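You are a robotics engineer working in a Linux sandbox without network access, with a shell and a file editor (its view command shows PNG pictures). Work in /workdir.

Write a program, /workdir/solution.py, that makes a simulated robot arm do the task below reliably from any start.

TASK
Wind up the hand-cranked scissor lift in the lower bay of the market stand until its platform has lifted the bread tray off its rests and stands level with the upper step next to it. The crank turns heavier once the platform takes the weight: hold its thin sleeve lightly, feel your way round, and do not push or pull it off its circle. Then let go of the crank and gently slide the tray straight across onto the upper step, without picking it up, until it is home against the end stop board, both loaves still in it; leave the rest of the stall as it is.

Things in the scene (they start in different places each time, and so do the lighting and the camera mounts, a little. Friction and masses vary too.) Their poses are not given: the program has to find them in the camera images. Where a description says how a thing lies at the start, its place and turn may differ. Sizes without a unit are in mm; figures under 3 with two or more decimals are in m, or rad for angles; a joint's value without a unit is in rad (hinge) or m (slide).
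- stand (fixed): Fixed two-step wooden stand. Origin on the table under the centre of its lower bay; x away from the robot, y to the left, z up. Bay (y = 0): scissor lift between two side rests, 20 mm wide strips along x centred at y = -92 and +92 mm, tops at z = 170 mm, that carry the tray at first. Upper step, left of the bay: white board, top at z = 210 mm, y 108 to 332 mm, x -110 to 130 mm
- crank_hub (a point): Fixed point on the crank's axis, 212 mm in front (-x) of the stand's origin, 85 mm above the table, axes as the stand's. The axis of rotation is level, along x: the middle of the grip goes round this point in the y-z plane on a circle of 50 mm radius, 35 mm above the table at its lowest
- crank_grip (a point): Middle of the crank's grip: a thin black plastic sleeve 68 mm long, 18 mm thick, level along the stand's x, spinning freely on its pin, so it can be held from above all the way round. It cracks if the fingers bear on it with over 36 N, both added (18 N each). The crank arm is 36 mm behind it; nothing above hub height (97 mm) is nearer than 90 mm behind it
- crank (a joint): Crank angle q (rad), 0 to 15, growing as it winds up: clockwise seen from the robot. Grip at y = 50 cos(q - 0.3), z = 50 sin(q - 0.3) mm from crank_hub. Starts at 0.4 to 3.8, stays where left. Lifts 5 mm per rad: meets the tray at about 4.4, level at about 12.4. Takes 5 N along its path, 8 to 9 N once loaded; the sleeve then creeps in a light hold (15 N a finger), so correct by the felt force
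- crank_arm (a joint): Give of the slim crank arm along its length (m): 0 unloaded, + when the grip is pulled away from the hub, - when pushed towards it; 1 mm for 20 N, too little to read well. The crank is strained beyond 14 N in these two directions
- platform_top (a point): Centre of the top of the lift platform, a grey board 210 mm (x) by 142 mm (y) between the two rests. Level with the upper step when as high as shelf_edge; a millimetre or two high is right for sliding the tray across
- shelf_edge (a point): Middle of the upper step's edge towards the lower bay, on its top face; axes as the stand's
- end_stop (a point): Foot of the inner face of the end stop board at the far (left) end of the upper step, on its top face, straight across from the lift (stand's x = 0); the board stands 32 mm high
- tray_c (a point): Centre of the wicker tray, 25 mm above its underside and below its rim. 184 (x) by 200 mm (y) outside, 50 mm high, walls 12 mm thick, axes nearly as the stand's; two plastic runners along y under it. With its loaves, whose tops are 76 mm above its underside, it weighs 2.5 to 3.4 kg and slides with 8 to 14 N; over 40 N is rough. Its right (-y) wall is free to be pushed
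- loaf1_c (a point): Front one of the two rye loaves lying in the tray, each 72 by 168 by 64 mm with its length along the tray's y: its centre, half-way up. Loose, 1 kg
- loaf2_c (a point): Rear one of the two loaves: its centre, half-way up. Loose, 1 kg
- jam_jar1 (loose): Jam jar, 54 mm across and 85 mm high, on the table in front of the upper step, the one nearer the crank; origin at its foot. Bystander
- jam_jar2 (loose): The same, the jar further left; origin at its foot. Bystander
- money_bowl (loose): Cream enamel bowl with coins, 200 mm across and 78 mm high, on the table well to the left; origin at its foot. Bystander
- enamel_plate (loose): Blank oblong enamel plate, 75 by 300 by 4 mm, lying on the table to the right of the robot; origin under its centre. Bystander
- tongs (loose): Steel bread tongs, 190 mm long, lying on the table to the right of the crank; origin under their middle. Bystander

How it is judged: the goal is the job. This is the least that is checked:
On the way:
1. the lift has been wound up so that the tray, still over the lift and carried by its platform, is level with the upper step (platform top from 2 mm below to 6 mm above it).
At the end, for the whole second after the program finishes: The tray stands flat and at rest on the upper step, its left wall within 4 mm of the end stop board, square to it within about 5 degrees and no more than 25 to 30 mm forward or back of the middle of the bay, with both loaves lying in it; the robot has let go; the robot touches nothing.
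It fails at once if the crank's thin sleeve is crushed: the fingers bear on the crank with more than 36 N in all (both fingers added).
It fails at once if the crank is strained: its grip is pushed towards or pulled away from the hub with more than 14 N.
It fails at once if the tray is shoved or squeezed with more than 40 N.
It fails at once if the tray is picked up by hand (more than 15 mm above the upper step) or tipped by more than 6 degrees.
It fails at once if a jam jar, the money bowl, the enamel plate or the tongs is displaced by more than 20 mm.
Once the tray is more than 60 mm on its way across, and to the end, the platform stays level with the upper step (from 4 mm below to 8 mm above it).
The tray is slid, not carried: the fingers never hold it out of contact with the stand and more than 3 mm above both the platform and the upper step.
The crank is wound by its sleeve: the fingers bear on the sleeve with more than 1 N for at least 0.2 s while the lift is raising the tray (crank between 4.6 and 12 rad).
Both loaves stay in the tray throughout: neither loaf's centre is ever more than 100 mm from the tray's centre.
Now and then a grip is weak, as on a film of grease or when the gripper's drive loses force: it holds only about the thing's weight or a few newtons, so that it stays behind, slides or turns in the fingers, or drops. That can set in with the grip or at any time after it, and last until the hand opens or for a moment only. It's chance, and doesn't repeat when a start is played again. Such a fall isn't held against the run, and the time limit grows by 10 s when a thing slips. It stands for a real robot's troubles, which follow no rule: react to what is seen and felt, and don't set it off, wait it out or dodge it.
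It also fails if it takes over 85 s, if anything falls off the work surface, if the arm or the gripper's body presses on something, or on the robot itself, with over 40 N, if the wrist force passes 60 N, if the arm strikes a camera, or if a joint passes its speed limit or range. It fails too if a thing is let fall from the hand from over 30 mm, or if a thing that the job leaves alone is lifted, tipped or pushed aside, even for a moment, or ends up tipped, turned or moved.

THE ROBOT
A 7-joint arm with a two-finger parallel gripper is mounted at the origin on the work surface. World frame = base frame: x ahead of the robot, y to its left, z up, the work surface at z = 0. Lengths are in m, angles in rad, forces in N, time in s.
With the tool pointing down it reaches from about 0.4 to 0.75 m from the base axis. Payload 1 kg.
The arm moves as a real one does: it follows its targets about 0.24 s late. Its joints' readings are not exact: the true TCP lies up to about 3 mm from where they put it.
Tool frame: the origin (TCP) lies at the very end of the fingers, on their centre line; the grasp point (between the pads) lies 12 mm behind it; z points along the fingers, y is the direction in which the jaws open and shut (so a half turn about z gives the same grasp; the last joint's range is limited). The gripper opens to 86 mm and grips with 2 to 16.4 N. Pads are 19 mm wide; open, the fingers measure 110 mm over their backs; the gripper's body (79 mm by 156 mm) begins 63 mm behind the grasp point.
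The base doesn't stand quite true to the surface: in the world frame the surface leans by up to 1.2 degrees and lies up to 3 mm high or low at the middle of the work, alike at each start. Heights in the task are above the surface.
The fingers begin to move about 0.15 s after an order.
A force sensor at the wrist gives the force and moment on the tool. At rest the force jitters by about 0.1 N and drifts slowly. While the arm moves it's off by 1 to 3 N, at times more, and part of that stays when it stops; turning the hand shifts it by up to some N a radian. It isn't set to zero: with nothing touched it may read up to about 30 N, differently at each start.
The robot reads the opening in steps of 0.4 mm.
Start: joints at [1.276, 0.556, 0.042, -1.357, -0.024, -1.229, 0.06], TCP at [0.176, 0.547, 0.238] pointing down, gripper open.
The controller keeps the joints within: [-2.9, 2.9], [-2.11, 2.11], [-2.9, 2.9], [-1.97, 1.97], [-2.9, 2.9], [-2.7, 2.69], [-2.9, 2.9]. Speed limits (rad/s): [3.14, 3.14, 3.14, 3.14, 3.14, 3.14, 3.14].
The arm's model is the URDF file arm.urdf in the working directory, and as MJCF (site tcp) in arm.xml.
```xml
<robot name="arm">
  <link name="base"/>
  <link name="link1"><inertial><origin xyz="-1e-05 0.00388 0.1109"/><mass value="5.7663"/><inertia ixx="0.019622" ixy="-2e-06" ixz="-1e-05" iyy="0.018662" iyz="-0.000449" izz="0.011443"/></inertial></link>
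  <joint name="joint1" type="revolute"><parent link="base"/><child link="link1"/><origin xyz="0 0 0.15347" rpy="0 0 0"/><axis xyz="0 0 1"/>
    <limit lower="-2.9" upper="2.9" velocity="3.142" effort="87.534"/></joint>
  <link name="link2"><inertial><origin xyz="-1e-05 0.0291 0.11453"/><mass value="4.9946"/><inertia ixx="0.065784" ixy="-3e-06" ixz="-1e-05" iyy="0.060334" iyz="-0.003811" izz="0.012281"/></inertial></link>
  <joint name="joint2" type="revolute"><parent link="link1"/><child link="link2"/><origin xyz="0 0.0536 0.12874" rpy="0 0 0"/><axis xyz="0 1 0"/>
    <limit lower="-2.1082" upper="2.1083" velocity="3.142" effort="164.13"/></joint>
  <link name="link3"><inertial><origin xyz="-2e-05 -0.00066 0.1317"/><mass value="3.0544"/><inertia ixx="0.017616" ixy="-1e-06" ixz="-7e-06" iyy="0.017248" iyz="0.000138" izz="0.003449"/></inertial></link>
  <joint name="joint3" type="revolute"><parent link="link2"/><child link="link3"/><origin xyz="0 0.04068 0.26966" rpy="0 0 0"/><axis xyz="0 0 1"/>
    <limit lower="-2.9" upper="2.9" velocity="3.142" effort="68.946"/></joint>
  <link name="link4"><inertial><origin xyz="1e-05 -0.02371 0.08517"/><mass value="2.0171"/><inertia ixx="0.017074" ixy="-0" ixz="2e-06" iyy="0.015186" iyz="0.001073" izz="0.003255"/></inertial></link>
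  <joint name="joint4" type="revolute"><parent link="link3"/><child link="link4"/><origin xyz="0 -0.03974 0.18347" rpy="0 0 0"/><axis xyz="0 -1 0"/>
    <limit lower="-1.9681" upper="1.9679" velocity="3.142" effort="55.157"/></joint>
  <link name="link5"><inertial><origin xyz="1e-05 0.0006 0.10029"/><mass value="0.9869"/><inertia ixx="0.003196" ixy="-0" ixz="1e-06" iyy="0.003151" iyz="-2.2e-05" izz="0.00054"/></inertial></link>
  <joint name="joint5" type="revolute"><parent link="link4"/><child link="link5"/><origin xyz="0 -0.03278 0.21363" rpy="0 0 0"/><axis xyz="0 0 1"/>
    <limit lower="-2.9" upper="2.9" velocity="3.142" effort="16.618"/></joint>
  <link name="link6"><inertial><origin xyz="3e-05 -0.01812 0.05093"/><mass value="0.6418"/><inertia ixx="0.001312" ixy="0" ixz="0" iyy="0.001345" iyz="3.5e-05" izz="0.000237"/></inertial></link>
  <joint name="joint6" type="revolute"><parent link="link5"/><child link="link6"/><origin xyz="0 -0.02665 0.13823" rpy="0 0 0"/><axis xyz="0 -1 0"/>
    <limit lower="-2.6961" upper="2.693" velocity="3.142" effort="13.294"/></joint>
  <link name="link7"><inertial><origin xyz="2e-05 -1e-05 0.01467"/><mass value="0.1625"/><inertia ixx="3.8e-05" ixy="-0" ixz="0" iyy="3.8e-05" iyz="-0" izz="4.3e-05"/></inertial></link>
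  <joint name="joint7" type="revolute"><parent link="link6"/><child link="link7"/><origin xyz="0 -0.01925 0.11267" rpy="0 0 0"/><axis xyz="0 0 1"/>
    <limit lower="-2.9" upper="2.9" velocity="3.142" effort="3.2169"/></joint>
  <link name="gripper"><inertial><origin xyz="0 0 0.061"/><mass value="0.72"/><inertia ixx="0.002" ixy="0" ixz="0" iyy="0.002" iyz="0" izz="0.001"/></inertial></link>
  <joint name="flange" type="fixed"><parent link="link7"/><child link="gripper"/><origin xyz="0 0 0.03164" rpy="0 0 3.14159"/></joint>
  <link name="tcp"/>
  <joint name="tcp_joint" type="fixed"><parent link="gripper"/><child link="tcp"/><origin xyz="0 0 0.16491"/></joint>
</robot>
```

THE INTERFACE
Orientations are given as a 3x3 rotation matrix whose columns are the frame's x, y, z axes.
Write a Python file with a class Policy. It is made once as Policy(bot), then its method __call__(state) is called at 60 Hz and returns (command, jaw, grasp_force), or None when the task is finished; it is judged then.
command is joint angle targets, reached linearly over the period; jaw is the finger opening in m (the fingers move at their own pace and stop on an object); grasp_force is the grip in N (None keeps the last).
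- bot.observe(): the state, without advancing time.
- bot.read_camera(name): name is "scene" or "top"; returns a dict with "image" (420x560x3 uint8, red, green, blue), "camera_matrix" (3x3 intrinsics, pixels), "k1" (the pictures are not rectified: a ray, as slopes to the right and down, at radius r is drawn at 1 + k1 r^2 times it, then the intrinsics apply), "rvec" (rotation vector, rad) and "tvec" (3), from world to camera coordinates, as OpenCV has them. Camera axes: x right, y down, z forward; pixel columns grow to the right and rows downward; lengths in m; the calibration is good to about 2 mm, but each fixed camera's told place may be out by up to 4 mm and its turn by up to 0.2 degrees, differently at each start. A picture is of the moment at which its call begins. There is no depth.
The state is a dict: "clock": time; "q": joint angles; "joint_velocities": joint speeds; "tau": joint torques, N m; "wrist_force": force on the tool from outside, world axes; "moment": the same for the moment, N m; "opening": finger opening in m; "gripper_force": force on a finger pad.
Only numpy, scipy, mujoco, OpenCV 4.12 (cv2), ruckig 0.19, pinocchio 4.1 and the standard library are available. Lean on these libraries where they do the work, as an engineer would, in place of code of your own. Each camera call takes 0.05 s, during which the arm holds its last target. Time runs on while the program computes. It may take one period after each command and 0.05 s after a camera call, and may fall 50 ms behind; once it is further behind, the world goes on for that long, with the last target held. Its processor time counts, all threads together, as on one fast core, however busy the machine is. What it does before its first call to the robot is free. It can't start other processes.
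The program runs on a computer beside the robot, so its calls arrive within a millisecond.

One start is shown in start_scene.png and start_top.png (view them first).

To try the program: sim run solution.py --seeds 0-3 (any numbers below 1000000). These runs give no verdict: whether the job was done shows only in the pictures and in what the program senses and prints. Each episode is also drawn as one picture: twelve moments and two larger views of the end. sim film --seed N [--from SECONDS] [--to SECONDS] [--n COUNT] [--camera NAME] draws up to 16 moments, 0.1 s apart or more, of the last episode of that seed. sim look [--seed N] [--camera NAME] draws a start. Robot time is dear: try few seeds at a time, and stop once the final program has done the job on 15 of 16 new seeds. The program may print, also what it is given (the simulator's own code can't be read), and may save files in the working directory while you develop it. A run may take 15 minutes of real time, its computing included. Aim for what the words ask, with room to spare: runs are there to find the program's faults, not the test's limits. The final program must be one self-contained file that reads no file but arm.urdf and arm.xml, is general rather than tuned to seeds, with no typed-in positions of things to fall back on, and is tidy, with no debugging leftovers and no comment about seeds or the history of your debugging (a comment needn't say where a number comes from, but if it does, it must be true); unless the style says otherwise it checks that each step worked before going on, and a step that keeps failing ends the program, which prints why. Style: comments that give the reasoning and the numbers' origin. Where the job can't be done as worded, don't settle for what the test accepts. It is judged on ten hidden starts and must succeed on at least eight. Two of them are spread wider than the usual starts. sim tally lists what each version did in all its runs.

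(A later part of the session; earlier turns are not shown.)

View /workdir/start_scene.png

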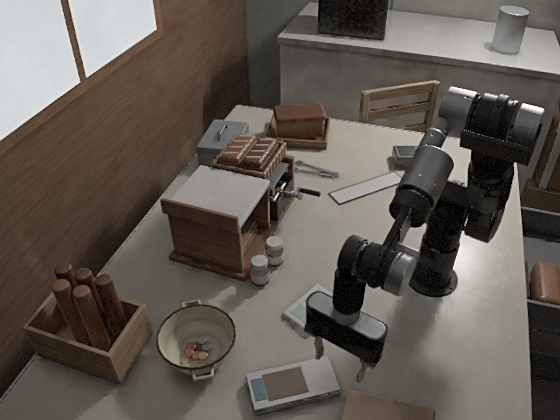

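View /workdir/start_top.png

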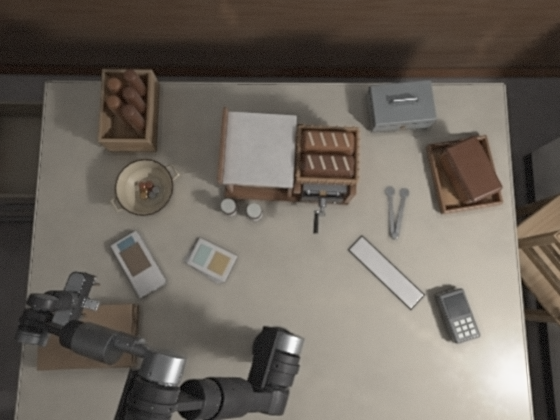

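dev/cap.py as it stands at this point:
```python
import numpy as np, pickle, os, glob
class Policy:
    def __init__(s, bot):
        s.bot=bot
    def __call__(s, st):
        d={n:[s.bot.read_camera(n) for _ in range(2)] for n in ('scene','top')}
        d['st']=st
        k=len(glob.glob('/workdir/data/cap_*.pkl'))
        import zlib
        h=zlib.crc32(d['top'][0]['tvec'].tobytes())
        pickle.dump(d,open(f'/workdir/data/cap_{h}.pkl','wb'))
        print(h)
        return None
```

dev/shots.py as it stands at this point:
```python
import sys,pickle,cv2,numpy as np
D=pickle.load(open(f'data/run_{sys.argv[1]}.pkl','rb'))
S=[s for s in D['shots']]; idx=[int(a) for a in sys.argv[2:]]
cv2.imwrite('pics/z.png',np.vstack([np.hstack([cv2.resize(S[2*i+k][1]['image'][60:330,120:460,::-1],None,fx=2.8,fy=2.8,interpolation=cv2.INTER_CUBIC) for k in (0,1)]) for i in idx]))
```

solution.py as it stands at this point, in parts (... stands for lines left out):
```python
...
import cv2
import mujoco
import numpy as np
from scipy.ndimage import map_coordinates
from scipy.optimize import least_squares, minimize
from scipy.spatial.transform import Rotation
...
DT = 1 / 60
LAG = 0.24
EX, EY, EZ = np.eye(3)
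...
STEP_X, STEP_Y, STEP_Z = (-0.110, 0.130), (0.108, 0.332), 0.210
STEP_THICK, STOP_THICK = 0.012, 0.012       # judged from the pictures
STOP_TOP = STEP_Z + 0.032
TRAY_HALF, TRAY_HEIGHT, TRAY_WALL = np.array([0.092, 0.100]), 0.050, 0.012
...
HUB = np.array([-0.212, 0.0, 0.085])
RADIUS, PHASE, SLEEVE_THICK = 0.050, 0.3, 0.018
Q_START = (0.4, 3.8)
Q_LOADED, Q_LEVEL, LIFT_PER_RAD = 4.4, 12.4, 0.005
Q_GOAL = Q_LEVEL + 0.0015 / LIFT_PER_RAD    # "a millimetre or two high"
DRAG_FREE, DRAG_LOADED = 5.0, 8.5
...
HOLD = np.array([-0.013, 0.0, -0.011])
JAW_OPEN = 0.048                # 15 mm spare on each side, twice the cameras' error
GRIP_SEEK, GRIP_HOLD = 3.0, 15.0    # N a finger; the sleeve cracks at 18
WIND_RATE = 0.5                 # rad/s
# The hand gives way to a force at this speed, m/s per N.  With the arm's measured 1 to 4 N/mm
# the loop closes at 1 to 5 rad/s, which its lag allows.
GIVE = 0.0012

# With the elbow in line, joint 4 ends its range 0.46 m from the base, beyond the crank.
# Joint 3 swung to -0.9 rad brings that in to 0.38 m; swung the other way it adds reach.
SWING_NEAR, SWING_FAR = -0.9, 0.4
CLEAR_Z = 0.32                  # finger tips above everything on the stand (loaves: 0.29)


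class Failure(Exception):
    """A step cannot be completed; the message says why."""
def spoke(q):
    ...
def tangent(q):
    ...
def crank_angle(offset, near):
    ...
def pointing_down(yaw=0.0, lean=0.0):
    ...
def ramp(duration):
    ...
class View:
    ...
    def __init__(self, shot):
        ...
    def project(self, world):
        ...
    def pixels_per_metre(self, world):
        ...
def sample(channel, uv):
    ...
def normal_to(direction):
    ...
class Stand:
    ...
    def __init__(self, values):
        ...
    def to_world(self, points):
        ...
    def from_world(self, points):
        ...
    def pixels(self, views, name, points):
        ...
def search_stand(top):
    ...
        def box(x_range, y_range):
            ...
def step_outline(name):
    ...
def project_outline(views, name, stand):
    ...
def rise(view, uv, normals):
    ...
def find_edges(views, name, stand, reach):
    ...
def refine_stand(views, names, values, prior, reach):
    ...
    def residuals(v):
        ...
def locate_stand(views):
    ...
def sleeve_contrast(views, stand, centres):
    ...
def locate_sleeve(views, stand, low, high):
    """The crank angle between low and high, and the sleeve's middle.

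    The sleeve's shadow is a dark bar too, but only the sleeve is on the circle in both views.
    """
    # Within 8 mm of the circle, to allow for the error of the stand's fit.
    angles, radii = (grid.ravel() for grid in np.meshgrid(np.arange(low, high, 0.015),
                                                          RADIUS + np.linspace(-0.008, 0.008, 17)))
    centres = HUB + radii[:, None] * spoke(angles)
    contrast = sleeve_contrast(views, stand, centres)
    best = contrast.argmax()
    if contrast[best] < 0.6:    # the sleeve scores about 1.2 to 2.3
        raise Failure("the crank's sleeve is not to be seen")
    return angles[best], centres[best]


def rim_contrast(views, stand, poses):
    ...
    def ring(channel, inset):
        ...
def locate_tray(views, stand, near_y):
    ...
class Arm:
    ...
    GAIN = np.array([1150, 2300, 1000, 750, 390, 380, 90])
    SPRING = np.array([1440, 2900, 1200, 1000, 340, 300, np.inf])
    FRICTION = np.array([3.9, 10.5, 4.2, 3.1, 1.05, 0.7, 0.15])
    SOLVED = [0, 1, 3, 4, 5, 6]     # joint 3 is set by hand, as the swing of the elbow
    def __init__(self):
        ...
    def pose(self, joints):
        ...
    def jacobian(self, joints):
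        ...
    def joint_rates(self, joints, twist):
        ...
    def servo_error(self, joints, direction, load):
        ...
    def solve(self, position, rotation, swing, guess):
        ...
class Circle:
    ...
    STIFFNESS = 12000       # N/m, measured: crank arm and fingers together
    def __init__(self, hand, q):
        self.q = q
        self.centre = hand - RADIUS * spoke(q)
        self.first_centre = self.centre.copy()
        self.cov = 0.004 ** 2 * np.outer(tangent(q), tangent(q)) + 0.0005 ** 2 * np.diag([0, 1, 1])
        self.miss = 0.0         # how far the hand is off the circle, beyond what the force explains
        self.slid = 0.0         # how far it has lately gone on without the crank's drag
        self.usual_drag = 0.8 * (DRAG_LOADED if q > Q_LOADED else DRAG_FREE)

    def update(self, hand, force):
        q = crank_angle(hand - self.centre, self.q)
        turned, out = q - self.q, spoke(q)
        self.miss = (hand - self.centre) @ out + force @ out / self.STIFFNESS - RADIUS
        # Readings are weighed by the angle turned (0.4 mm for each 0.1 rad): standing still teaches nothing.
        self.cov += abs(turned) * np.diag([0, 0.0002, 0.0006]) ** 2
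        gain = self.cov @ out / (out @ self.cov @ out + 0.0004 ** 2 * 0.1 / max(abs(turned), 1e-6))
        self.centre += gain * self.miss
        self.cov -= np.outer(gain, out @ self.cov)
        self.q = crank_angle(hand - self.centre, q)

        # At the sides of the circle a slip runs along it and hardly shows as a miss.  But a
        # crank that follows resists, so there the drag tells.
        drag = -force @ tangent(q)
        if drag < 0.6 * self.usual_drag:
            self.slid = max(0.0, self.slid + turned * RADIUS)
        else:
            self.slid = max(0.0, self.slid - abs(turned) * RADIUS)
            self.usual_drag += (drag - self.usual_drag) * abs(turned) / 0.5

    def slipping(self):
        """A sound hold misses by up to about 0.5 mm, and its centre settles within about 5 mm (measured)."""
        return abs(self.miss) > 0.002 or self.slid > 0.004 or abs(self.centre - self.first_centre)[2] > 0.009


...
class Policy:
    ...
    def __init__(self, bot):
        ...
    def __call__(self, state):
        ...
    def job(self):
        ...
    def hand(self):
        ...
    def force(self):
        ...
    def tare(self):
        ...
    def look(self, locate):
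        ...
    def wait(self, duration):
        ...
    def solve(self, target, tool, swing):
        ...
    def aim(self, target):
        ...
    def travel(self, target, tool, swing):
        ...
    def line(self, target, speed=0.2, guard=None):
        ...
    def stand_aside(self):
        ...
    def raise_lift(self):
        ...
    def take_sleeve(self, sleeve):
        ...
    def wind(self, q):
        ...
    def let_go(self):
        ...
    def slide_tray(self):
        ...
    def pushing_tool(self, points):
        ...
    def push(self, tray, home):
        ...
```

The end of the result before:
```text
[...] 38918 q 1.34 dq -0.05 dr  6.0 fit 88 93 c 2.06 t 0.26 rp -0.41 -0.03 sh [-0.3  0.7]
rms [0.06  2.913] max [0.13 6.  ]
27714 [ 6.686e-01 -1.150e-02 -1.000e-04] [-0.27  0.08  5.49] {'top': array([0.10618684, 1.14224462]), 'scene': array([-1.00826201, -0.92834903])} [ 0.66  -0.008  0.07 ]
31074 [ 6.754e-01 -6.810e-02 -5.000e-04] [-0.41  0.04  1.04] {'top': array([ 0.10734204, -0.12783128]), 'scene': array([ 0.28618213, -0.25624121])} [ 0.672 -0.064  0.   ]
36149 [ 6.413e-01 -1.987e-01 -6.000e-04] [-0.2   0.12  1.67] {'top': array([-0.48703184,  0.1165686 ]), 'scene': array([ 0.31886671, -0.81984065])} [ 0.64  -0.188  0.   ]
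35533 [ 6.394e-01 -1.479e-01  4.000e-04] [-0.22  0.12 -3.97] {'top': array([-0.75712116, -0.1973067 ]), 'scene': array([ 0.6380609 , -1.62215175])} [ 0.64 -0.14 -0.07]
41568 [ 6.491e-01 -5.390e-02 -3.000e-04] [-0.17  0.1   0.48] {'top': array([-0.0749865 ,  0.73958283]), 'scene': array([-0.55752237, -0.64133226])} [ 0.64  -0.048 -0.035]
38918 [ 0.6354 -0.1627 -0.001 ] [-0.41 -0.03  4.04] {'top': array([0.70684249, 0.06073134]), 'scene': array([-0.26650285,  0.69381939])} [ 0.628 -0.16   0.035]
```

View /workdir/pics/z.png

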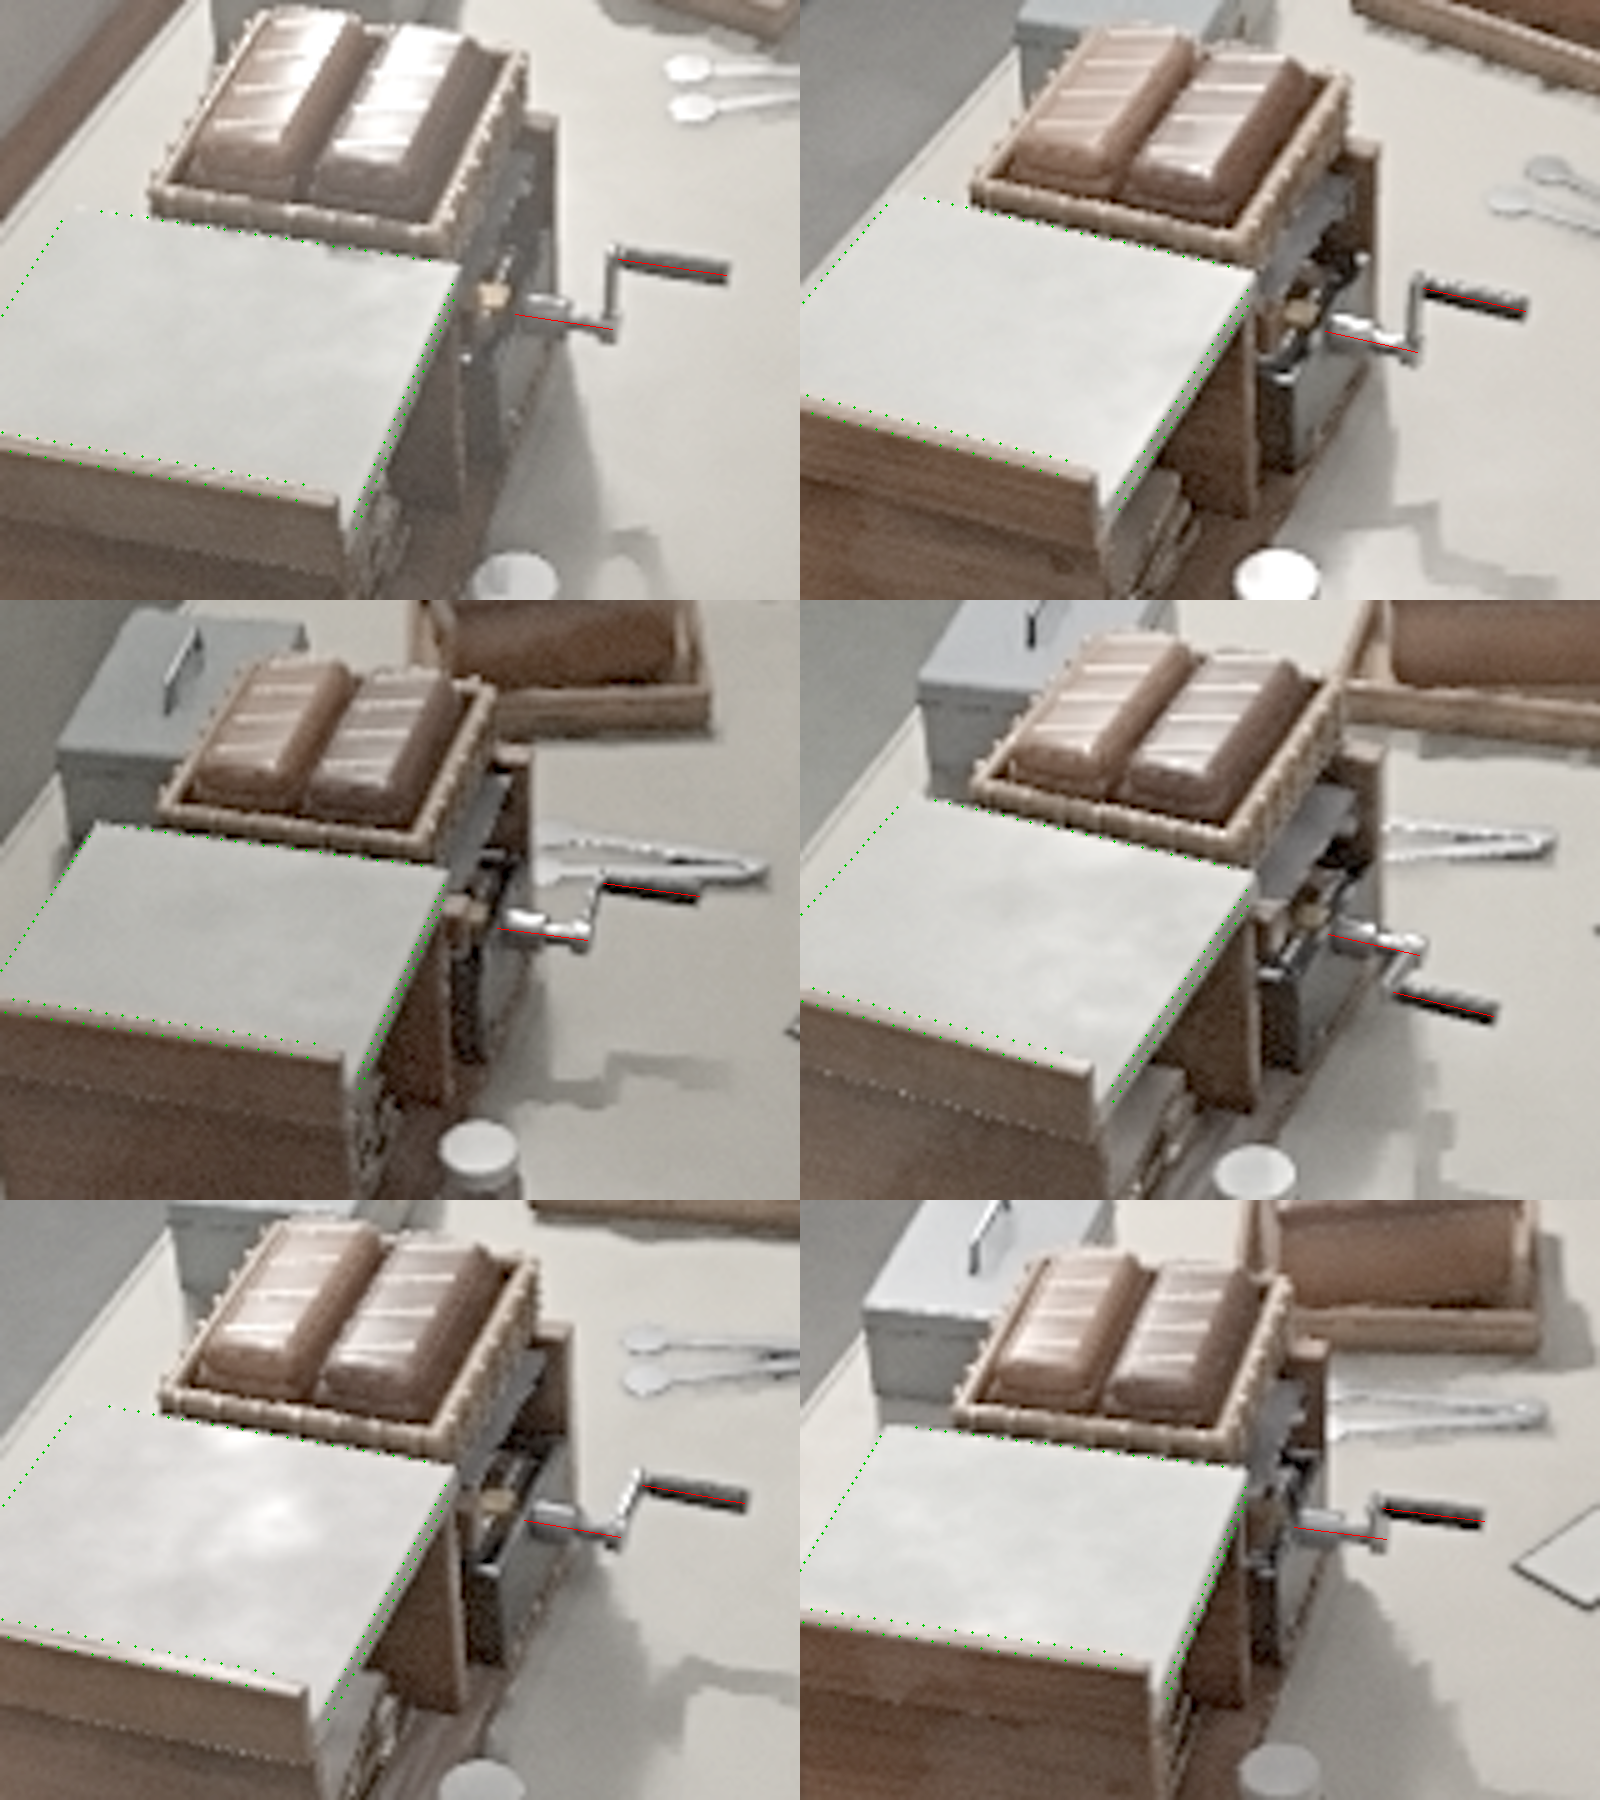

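```bash
cd /workdir; python - <<'E'
s=open('solution.py').read()
def rep(a,b,n=1):
    global s
    assert s.count(a)==n,a
    s=s.replace(a,b)
rep("# Within 8 mm of the circle, to allow for the error of the stand's fit.","# Within 10 mm of the circle, to allow for the table's lean and the error of the stand's fit.")
rep("np.linspace(-0.008, 0.008, 17)","np.linspace(-0.010, 0.010, 21)")
rep('''        self.q = q
        self.centre = hand - RADIUS * spoke(q)
        self.first_centre = self.centre.copy()
''','''        self.q = self.first_q = q
        self.centre = hand - RADIUS * spoke(q)
        self.settled_z = self.centre[2]
''')
rep('''        self.q = crank_angle(hand - self.centre, q)
''','''        self.q = crank_angle(hand - self.centre, q)
        if self.q < self.first_q + 1.5:     # so far the centre moves to undo the cameras' error, not by creep
            self.settled_z = self.centre[2]
''')
a=s.index('        """A sound hold misses'); b=s.index("\n\n# ---",a)
s=s[:a]+'''        """A sound hold misses by under 1 mm and creeps by about 1 mm (measured)."""
        return abs(self.miss) > 0.002 or self.slid > 0.004 or abs(self.centre[2] - self.settled_z) > 0.006
'''+s[b:]
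open('solution.py','w').write(s)
E
mkdir -p data/old; ls data/cap_* > data/old/list; sim run dev/cap.py --seeds 400-423 >/dev/null
cat > dev/ev2.py <<'E'
import sys,pickle,glob; sys.path[:0]=['.']
from solution import *
old=open('data/old/list').read().split(); T=[];R=[]
for f in sorted(glob.glob('data/cap_*.pkl')):
    D=pickle.load(open(f,'rb')); o=[]
    for k in (1,0):
        v={n:View(D[n][k]) for n in ('top','scene')}; s=locate_stand(v); q,c=locate_sleeve(v,s,.2,4); o.append(q)
    ct,cs=[sleeve_contrast({n:v[n]},s,c[None])[0] for n in v]
    R.append([abs(o[0]-o[1]),np.linalg.norm(c-HUB)*1e3-50,ct,cs,ct+cs,*[len(find_edges(v,n,s,1.25)[0]) for n in v],*abs(s.shift['scene']),*s.origin[:2],np.degrees(np.arctan2(s.R[1,0],s.R[0,0]))])
    if f not in old:
        r=[]
        for n in v:
            Z=4;o=(s.pixels(v,n,HUB)-[28,28]).astype(int)
            im=cv2.resize(D[n][0]['image'][o[1]:o[1]+56,o[0]:o[0]+56,::-1],None,fx=Z,fy=Z,interpolation=cv2.INTER_CUBIC)
            px=lambda p:tuple(np.round((s.pixels(v,n,np.array(p))-o+.5)*Z-.5).astype(int))
            cv2.line(im,px(c-.034*EX),px(c+.034*EX),(0,0,255),1); cv2.line(im,px(HUB+.036*EX),px(HUB+.1*EX),(0,255,0),1); r.append(im)
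        T.append(np.hstack(r))
R=np.array(R); np.set_printoptions(precision=2,suppress=True,linewidth=200)
print(len(R),'dq dr ctop cscene sum ntop nscene shx shy x y yaw');print(R.min(0));print(R.max(0))
cv2.imwrite('pics/z.png',np.vstack([np.hstack(T[i:i+4]) for i in range(0,24,4)]))
E
python dev/ev2.py
```

View /workdir/pics/z.png

```text
56 dq dr ctop cscene sum ntop nscene shx shy x y yaw
[ 0.   -4.    0.27  0.62  1.2  57.   83.    0.01  0.    0.59 -0.21 -8.3 ]
[  0.02   6.     0.86   1.64   2.33  88.   132.     1.5    1.88   0.68   0.04   7.69]
```

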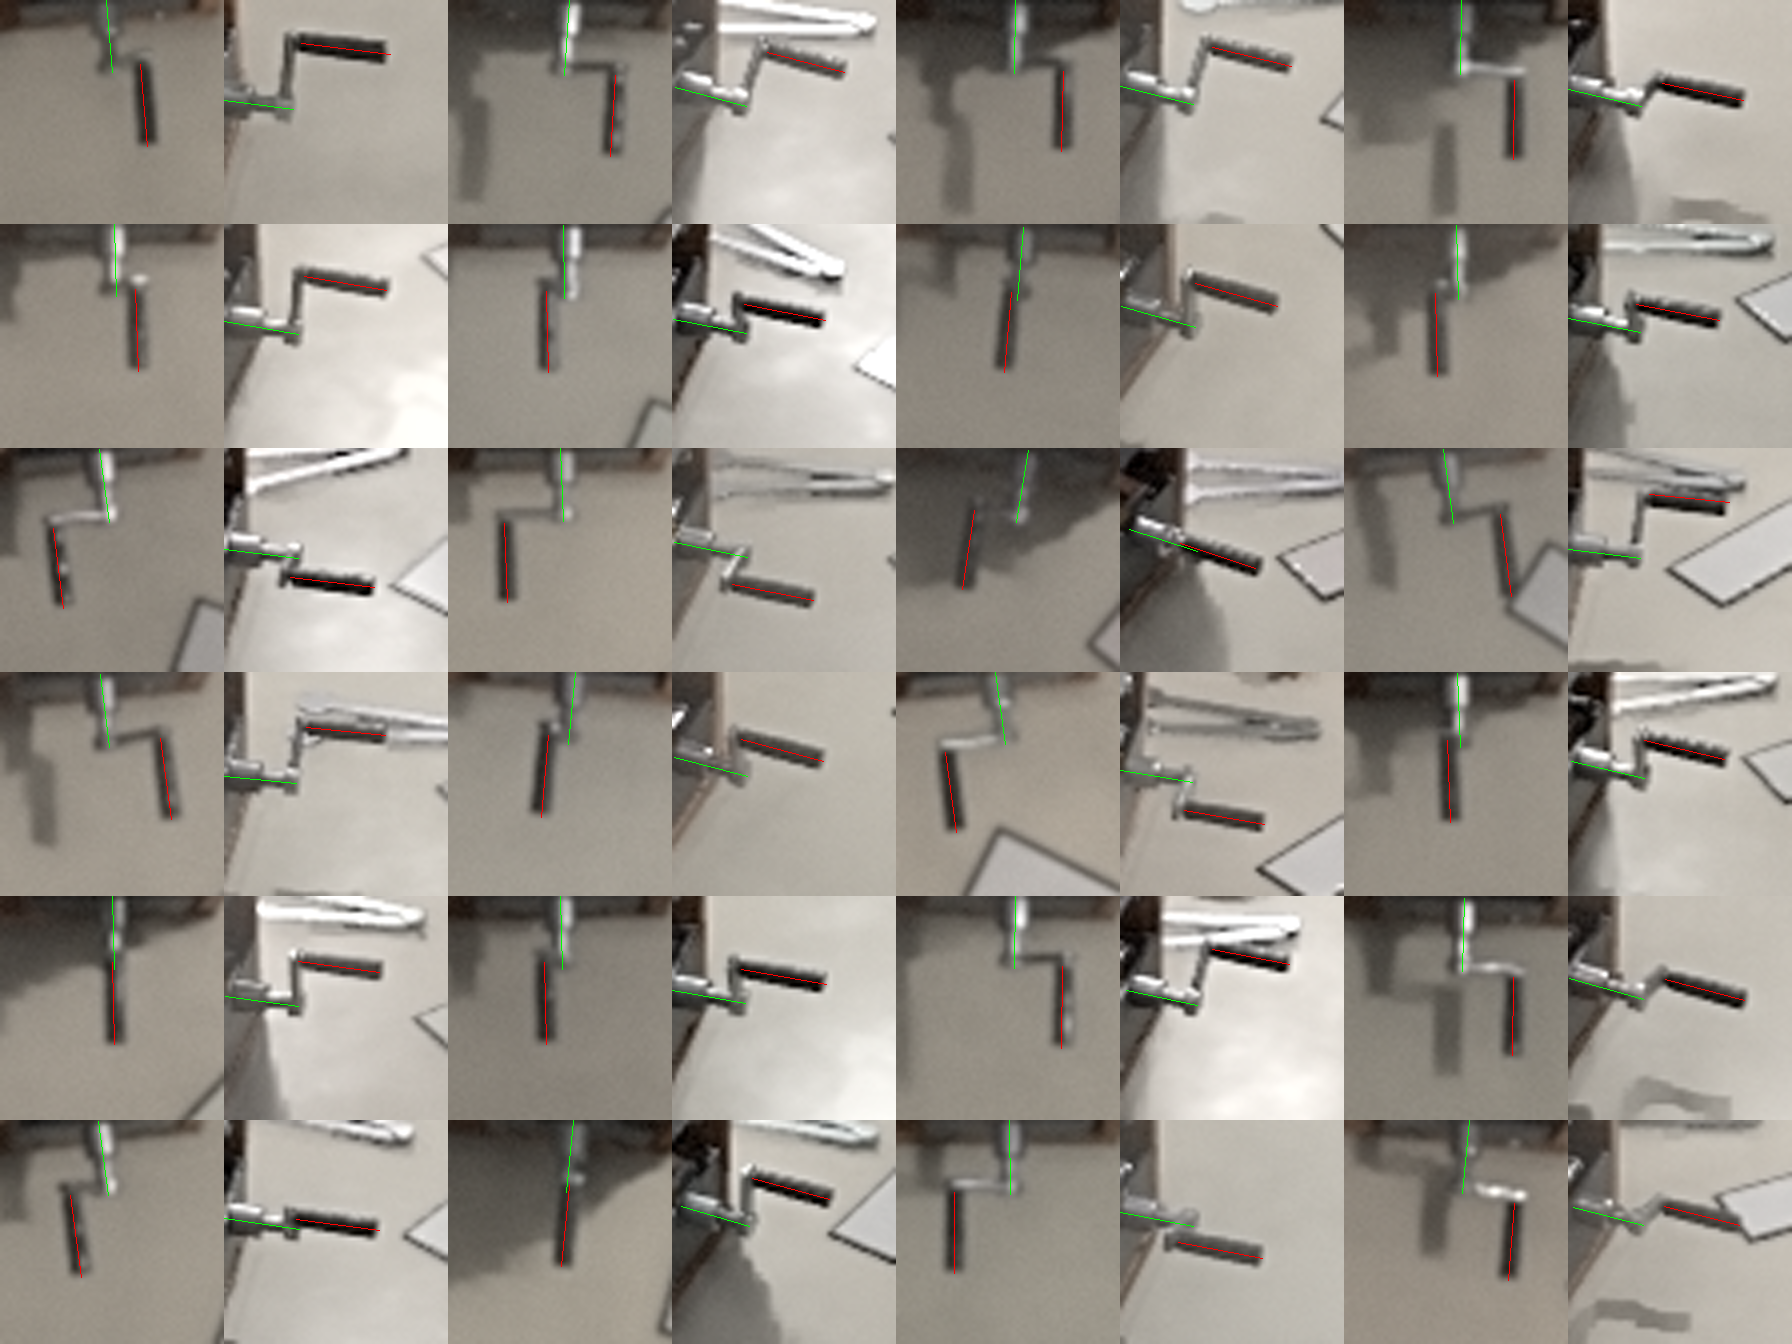

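```bash
cd /workdir; cat > dev/geo3.py <<'E'
import sys,pickle,glob; sys.path[:0]=['.']
from solution import *
np.set_printoptions(precision=3,suppress=True,linewidth=200)
class B:
    def observe(s): return dict(q=np.array([1.276,0.556,0.042,-1.357,-0.024,-1.229,0.06]),wrist_force=np.zeros(3))
R=[]
for f in sorted(glob.glob('data/cap_*.pkl')):
    D=pickle.load(open(f,'rb')); P=Policy(B()); S=P.stand=locate_stand({n:View(D[n][0]) for n in ('top','scene')})
    r=min(np.linalg.norm(S.to_world(HUB+HOLD+RADIUS*spoke(q))[:2]) for q in np.arange(0,6.3,.2))
    try: j4=min(P.solve(HUB+HOLD+RADIUS*spoke(q)-.009*EX,pointing_down(),SWING_NEAR)[3] for q in np.arange(0,6.3,.3))
    except Failure: j4=-9
    R.append([r,j4,np.linalg.norm(S.to_world(np.array([0,-.13,0]))[:2]),*S.origin[:2],np.degrees(np.arctan2(S.R[1,0],S.R[0,0]))])
R=np.array(R); print(R[R[:,0].argsort()[:6]]); print(R[R[:,2].argsort()[-3:]])
A=Arm()
for sw in (-.9,-1.0,-1.1,-1.2,-1.3):
    o=[]
    for z in (.02,.07,.12,.32):
        r=.45;q=np.array([.5,.9,sw,-1.6,1,-.9,-.8])
        try:
            while r>.2: q=A.solve(np.array([r,0,z]),pointing_down(),sw,q); r-=.002
        except Failure: pass
        o.append(round(r,3))
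        if z==.02: A.pose(q); e=(q.copy(),A.data.xpos[4].copy())
    print(sw,o,*e)
E
python dev/geo3.py
```

```text
[[ 0.395 -1.89   0.681  0.589 -0.187  6.319]
 [ 0.405 -1.862  0.683  0.623 -0.119  5.817]
 [ 0.406 -1.86   0.686  0.621 -0.13   6.321]
 [ 0.407 -1.866  0.651  0.632  0.015  3.929]
 [ 0.407 -1.859  0.666  0.612 -0.173 -8.296]
 [ 0.408 -1.854  0.689  0.621 -0.137  6.393]]
[[ 0.451 -1.724  0.733  0.664 -0.145  7.088]
 [ 0.446 -1.744  0.733  0.633 -0.213  6.779]
 [ 0.456 -1.712  0.739  0.664 -0.16   6.952]]
-0.9 [0.368, 0.364, 0.354, 0.24] [ 0.593  1.013 -0.9   -1.946  1.148 -0.817 -0.984] [0.266 0.263 0.548]
-1.0 [0.364, 0.358, 0.348, 0.248] [ 0.629  1.091 -1.    -1.944  1.242 -0.909 -1.058] [0.27  0.286 0.521]
-1.1 [0.36, 0.354, 0.342, 0.256] [ 0.656  1.177 -1.1   -1.946  1.328 -1.012 -1.124] [0.274 0.307 0.489]
-1.2 [0.358, 0.35, 0.338, 0.26] [ 0.674  1.271 -1.2   -1.944  1.406 -1.126 -1.176] [0.28  0.326 0.451]
-1.3 [0.356, 0.348, 0.334, 0.26] [ 0.682  1.371 -1.3   -1.946  1.477 -1.249 -1.221] [0.286 0.34  0.41 ]
```

```bash
cd /workdir; sed -i 's/brings that in to 0.38 m/brings that in to 0.37 m/' solution.py; awk 'length>120' solution.py; md5sum solution.py; sim run solution.py --seeds 500-505 | grep -v -e drawn -e printed
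```

```text
c37882e7b8be8525902c9d9a295fa1a4  solution.py
seed 500: ran (50.91 s, 0.17 s of it while the program computed)
  peaks (forces smoothed over 0.04 s; joint_speed as a share of its limit): {'wrist_N': 14.51, 'joint_speed': 0.46}
    lift up: crank seen at 12.68 rad, strained by 3.5 N at most
    tray home: seen 0.7 mm from the stop, -1 mm off the middle, turned -0.7 degrees
seed 501: ran (48.92 s, 0.07 s of it while the program computed)
  peaks (forces smoothed over 0.04 s; joint_speed as a share of its limit): {'wrist_N': 15.86, 'joint_speed': 0.47}
    lift up: crank seen at 12.73 rad, strained by 6.8 N at most
    tray home: seen -0.3 mm from the stop, 7 mm off the middle, turned -0.8 degrees
seed 502: ran (48.63 s, 0.28 s of it while the program computed)
  peaks (forces smoothed over 0.04 s; joint_speed as a share of its limit): {'wrist_N': 16.78, 'joint_speed': 0.47}
    lift up: crank seen at 12.73 rad, strained by 5.6 N at most
    tray home: seen 0.3 mm from the stop, 5 mm off the middle, turned -0.7 degrees
seed 503: ran (51.51 s, 0.16 s of it while the program computed)
  peaks (forces smoothed over 0.04 s; joint_speed as a share of its limit): {'wrist_N': 15.9, 'joint_speed': 0.47}
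    lift up: crank seen at 12.74 rad, strained by 4.5 N at most
    tray home: seen -1.7 mm from the stop, 4 mm off the middle, turned 0.1 degrees
seed 504: ran (51.67 s, 0.15 s of it while the program computed)
  peaks (forces smoothed over 0.04 s; joint_speed as a share of its limit): {'wrist_N': 14.62, 'joint_speed': 0.47}
    lift up: crank seen at 12.68 rad, strained by 4.2 N at most
    tray home: seen 0.7 mm from the stop, 7 mm off the middle, turned -0.3 degrees
seed 505: ran (50.23 s, 0.17 s of it while the program computed)
  peaks (forces smoothed over 0.04 s; joint_speed as a share of its limit): {'wrist_N': 15.57, 'joint_speed': 0.47}
    lift up: crank seen at 12.74 rad, strained by 5.4 N at most
    tray home: seen -1.0 mm from the stop, 2 mm off the middle, turned -0.1 degrees
6 run
```

```bash
cd /workdir; sim run solution.py --seeds 506-510 | grep -v -e drawn -e printed;  sim run solution.py --seeds 511-515 | grep -v -e drawn -e printed
python - <<'E'
import cv2,glob,numpy as np
T=[cv2.imread(glob.glob(f'pics/film_*_{s}.png')[0]) for s in range(500,516)]
T=[cv2.resize(t[-450:][50:290,80:480],None,fx=1.2,fy=1.2) for t in T]
cv2.imwrite('pics/z.png',np.vstack([np.hstack(T[i:i+4]) for i in range(0,16,4)]))
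E
```

View /workdir/pics/z.png

```text
seed 506: ran (53.1 s, 0.33 s of it while the program computed)
  peaks (forces smoothed over 0.04 s; joint_speed as a share of its limit): {'wrist_N': 15.52, 'joint_speed': 0.47}
    lift up: crank seen at 12.71 rad, strained by 4.6 N at most
    tray home: seen -0.2 mm from the stop, 0 mm off the middle, turned -0.4 degrees
seed 507: ran (46.13 s, 0.18 s of it while the program computed)
  peaks (forces smoothed over 0.04 s; joint_speed as a share of its limit): {'wrist_N': 15.11, 'joint_speed': 0.46}
    lift up: crank seen at 12.70 rad, strained by 3.4 N at most
    tray home: seen -1.8 mm from the stop, -8 mm off the middle, turned -0.3 degrees
seed 508: ran (52.78 s, 0.23 s of it while the program computed)
  peaks (forces smoothed over 0.04 s; joint_speed as a share of its limit): {'wrist_N': 15.22, 'joint_speed': 0.46}
    lift up: crank seen at 12.73 rad, strained by 3.4 N at most
    tray home: seen -0.1 mm from the stop, -5 mm off the middle, turned 0.1 degrees
seed 509: ran (47.3 s, 0.18 s of it while the program computed)
  peaks (forces smoothed over 0.04 s; joint_speed as a share of its limit): {'wrist_N': 14.05, 'joint_speed': 0.47}
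    lift up: crank seen at 12.70 rad, strained by 5.7 N at most
    tray home: seen 0.7 mm from the stop, 6 mm off the middle, turned -0.5 degrees
seed 510: ran (50.61 s, 0.23 s of it while the program computed)
  peaks (forces smoothed over 0.04 s; joint_speed as a share of its limit): {'wrist_N': 15.08, 'joint_speed': 0.46}
    lift up: crank seen at 12.76 rad, strained by 3.5 N at most
    tray home: seen -1.0 mm from the stop, -4 mm off the middle, turned -0.1 degrees
5 run
seed 511: ran (54.37 s, 0.28 s of it while the program computed)
  peaks (forces smoothed over 0.04 s; joint_speed as a share of its limit): {'wrist_N': 15.02, 'joint_speed': 0.47}
    lift up: crank seen at 12.67 rad, strained by 6.1 N at most
    tray home: seen 1.0 mm from the stop, -3 mm off the middle, turned -0.1 degrees
seed 512: ran (49.98 s, 0.21 s of it while the program computed)
  peaks (forces smoothed over 0.04 s; joint_speed as a share of its limit): {'wrist_N': 14.7, 'joint_speed': 0.47}
    lift up: crank seen at 12.71 rad, strained by 4.1 N at most
    tray home: seen 0.2 mm from the stop, -5 mm off the middle, turned -0.6 degrees
seed 513: ran (51.91 s, 0.42 s of it while the program computed)
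  peaks (forces smoothed over 0.04 s; joint_speed as a share of its limit): {'wrist_N': 15.85, 'joint_speed': 0.47}
    lift up: crank seen at 12.74 rad, strained by 3.6 N at most
    tray home: seen 0.5 mm from the stop, -1 mm off the middle, turned 0.4 degrees
seed 514: ran (52.84 s, 0.26 s of it while the program computed)
  peaks (forces smoothed over 0.04 s; joint_speed as a share of its limit): {'wrist_N': 16.96, 'joint_speed': 0.47}
    lift up: crank seen at 12.70 rad, strained by 6.4 N at most
    tray home: seen 1.1 mm from the stop, 3 mm off the middle, turned -0.3 degrees
seed 515: ran (53.98 s, 0.06 s of it while the program computed)
  peaks (forces smoothed over 0.04 s; joint_speed as a share of its limit): {'wrist_N': 14.88, 'joint_speed': 0.47}
    lift up: crank seen at 12.71 rad, strained by 7.5 N at most
    tray home: seen 0.6 mm from the stop, 4 mm off the middle, turned -0.6 degrees
5 run
```

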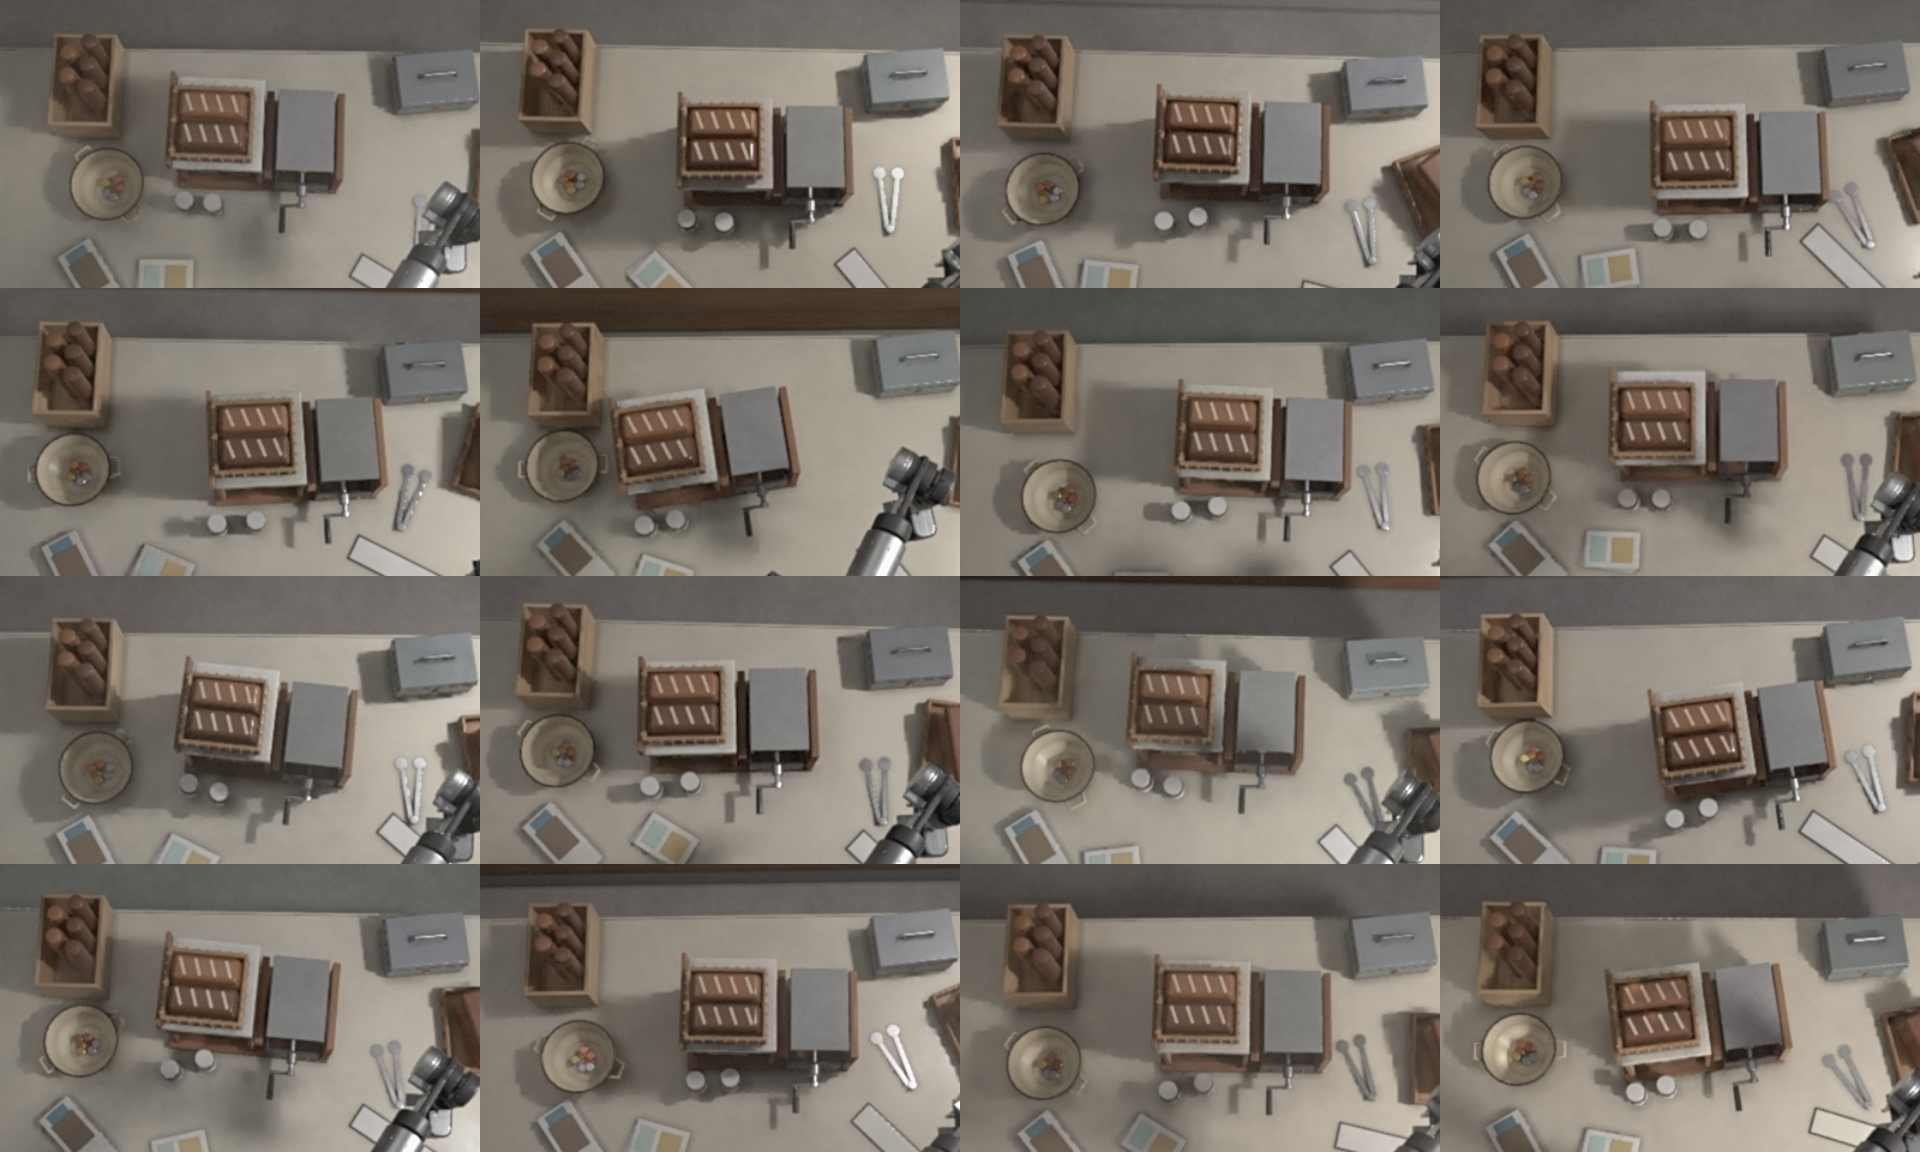

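```bash
cd /workdir; md5sum solution.py; grep -n -i -E "seed|debug|pickle|open\(" solution.py; python - <<'E'
import re
s=open('solution.py').read()
for n in set(re.findall(r'\b[A-Z][A-Z_]{2,}\b',s))|set(re.findall(r'def (\w+)',s)):
    if len(re.findall(r'\b'+n+r'\b',s))<2: print('once:',n)
E
sed -n 1,55p solution.py; sim tally | tail -25
```

```text
c37882e7b8be8525902c9d9a295fa1a4  solution.py
once: TCP
once: __call__
"""Wind the scissor lift up to the upper step, then slide the bread tray across to the end stop.

The stand, the crank's sleeve and the tray are found by fitting their known shapes to both
cameras.  That is good to a few millimetres; the rest is done by feel.  Lengths are in m, and
points are in the stand's frame unless they are called world.  Sizes and loads of the things
are the task's; "measured" marks what comes from logs of this arm.
"""
import cv2
import mujoco
import numpy as np
from scipy.ndimage import map_coordinates
from scipy.optimize import least_squares, minimize
from scipy.spatial.transform import Rotation

cv2.setNumThreads(1)

DT = 1 / 60
LAG = 0.24
EX, EY, EZ = np.eye(3)

# The stand.
STEP_X, STEP_Y, STEP_Z = (-0.110, 0.130), (0.108, 0.332), 0.210
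STEP_THICK, STOP_THICK = 0.012, 0.012       # judged from the pictures
STOP_TOP = STEP_Z + 0.032
TRAY_HALF, TRAY_HEIGHT, TRAY_WALL = np.array([0.092, 0.100]), 0.050, 0.012

# The crank.
HUB = np.array([-0.212, 0.0, 0.085])
RADIUS, PHASE, SLEEVE_THICK = 0.050, 0.3, 0.018
Q_START = (0.4, 3.8)
Q_LOADED, Q_LEVEL, LIFT_PER_RAD = 4.4, 12.4, 0.005
Q_GOAL = Q_LEVEL + 0.0015 / LIFT_PER_RAD    # "a millimetre or two high"
DRAG_FREE, DRAG_LOADED = 5.0, 8.5

# Holding and winding.
# TCP from the sleeve's middle.  13 mm towards the robot keeps the gripper's body (39.5 mm to
# either side) off the crank arm and hub, 36 mm behind; 11 mm down puts it between the pads.
HOLD = np.array([-0.013, 0.0, -0.011])
JAW_OPEN = 0.048                # 15 mm spare on each side, twice the cameras' error
GRIP_SEEK, GRIP_HOLD = 3.0, 15.0    # N a finger; the sleeve cracks at 18
WIND_RATE = 0.5                 # rad/s
# The hand gives way to a force at this speed, m/s per N.  With the arm's measured 1 to 4 N/mm
# the loop closes at 1 to 5 rad/s, which its lag allows.
GIVE = 0.0012

# With the elbow in line, joint 4 ends its range 0.46 m from the base, beyond the crank.
# Joint 3 swung to -0.9 rad brings that in to 0.37 m; swung the other way it adds reach.
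SWING_NEAR, SWING_FAR = -0.9, 0.4
CLEAR_Z = 0.32                  # finger tips above everything on the stand (loaves: 0.29)


class Failure(Exception):
    """A step cannot be completed; the message says why."""


versions 1-5: 60 runs
version 6, dev/try.py: 2 runs, on seeds 3,6; peak wrist force 17 N, highest fall 0 mm, largest shift of a thing to be left alone 0 mm
version 7, dev/try.py: 1 runs, on seeds 7; peak wrist force 14 N, highest fall 0 mm, largest shift of a thing to be left alone 0 mm
version 8, dev/try.py: 4 runs, on seeds 2,4,7,10; peak wrist force 15 N, highest fall 0 mm, largest shift of a thing to be left alone 0 mm
version 9, dev/try.py: 1 runs, on seeds 8; peak wrist force 16 N, highest fall 0 mm, largest shift of a thing to be left alone 0 mm
version 10, solution.py: 11 runs, on seeds 100-110; peak wrist force 16 N, highest fall 0 mm, largest shift of a thing to be left alone 0 mm
version 11, dev/try.py: 1 runs, on seeds 107; peak wrist force 11 N, highest fall 0 mm, largest shift of a thing to be left alone 0 mm
version 12, dev/try.py: 6 runs, on seeds 2,4-5,7,106-107; peak wrist force 9 N, highest fall 0 mm, largest shift of a thing to be left alone 0 mm
version 13, dev/try.py: 5 runs, on seeds 2,4-5,106-107; peak wrist force 10 N, highest fall 0 mm, largest shift of a thing to be left alone 0 mm
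version 14, dev/try.py: 1 runs, on seeds 9; peak wrist force 15 N, highest fall 0 mm, largest shift of a thing to be left alone 0 mm
version 15, solution.py: 6 runs, on seeds 200-205; peak wrist force 16 N, highest fall 0 mm, largest shift of a thing to be left alone 0 mm
version 16, dev/try.py: 1 runs, on seeds 201; peak wrist force 7 N, highest fall 0 mm, largest shift of a thing to be left alone 0 mm
version 17, solution.py as it stands: 16 runs, on seeds 500-515; peak wrist force 17 N, highest fall 0 mm, largest shift of a thing to be left alone 0 mm
```

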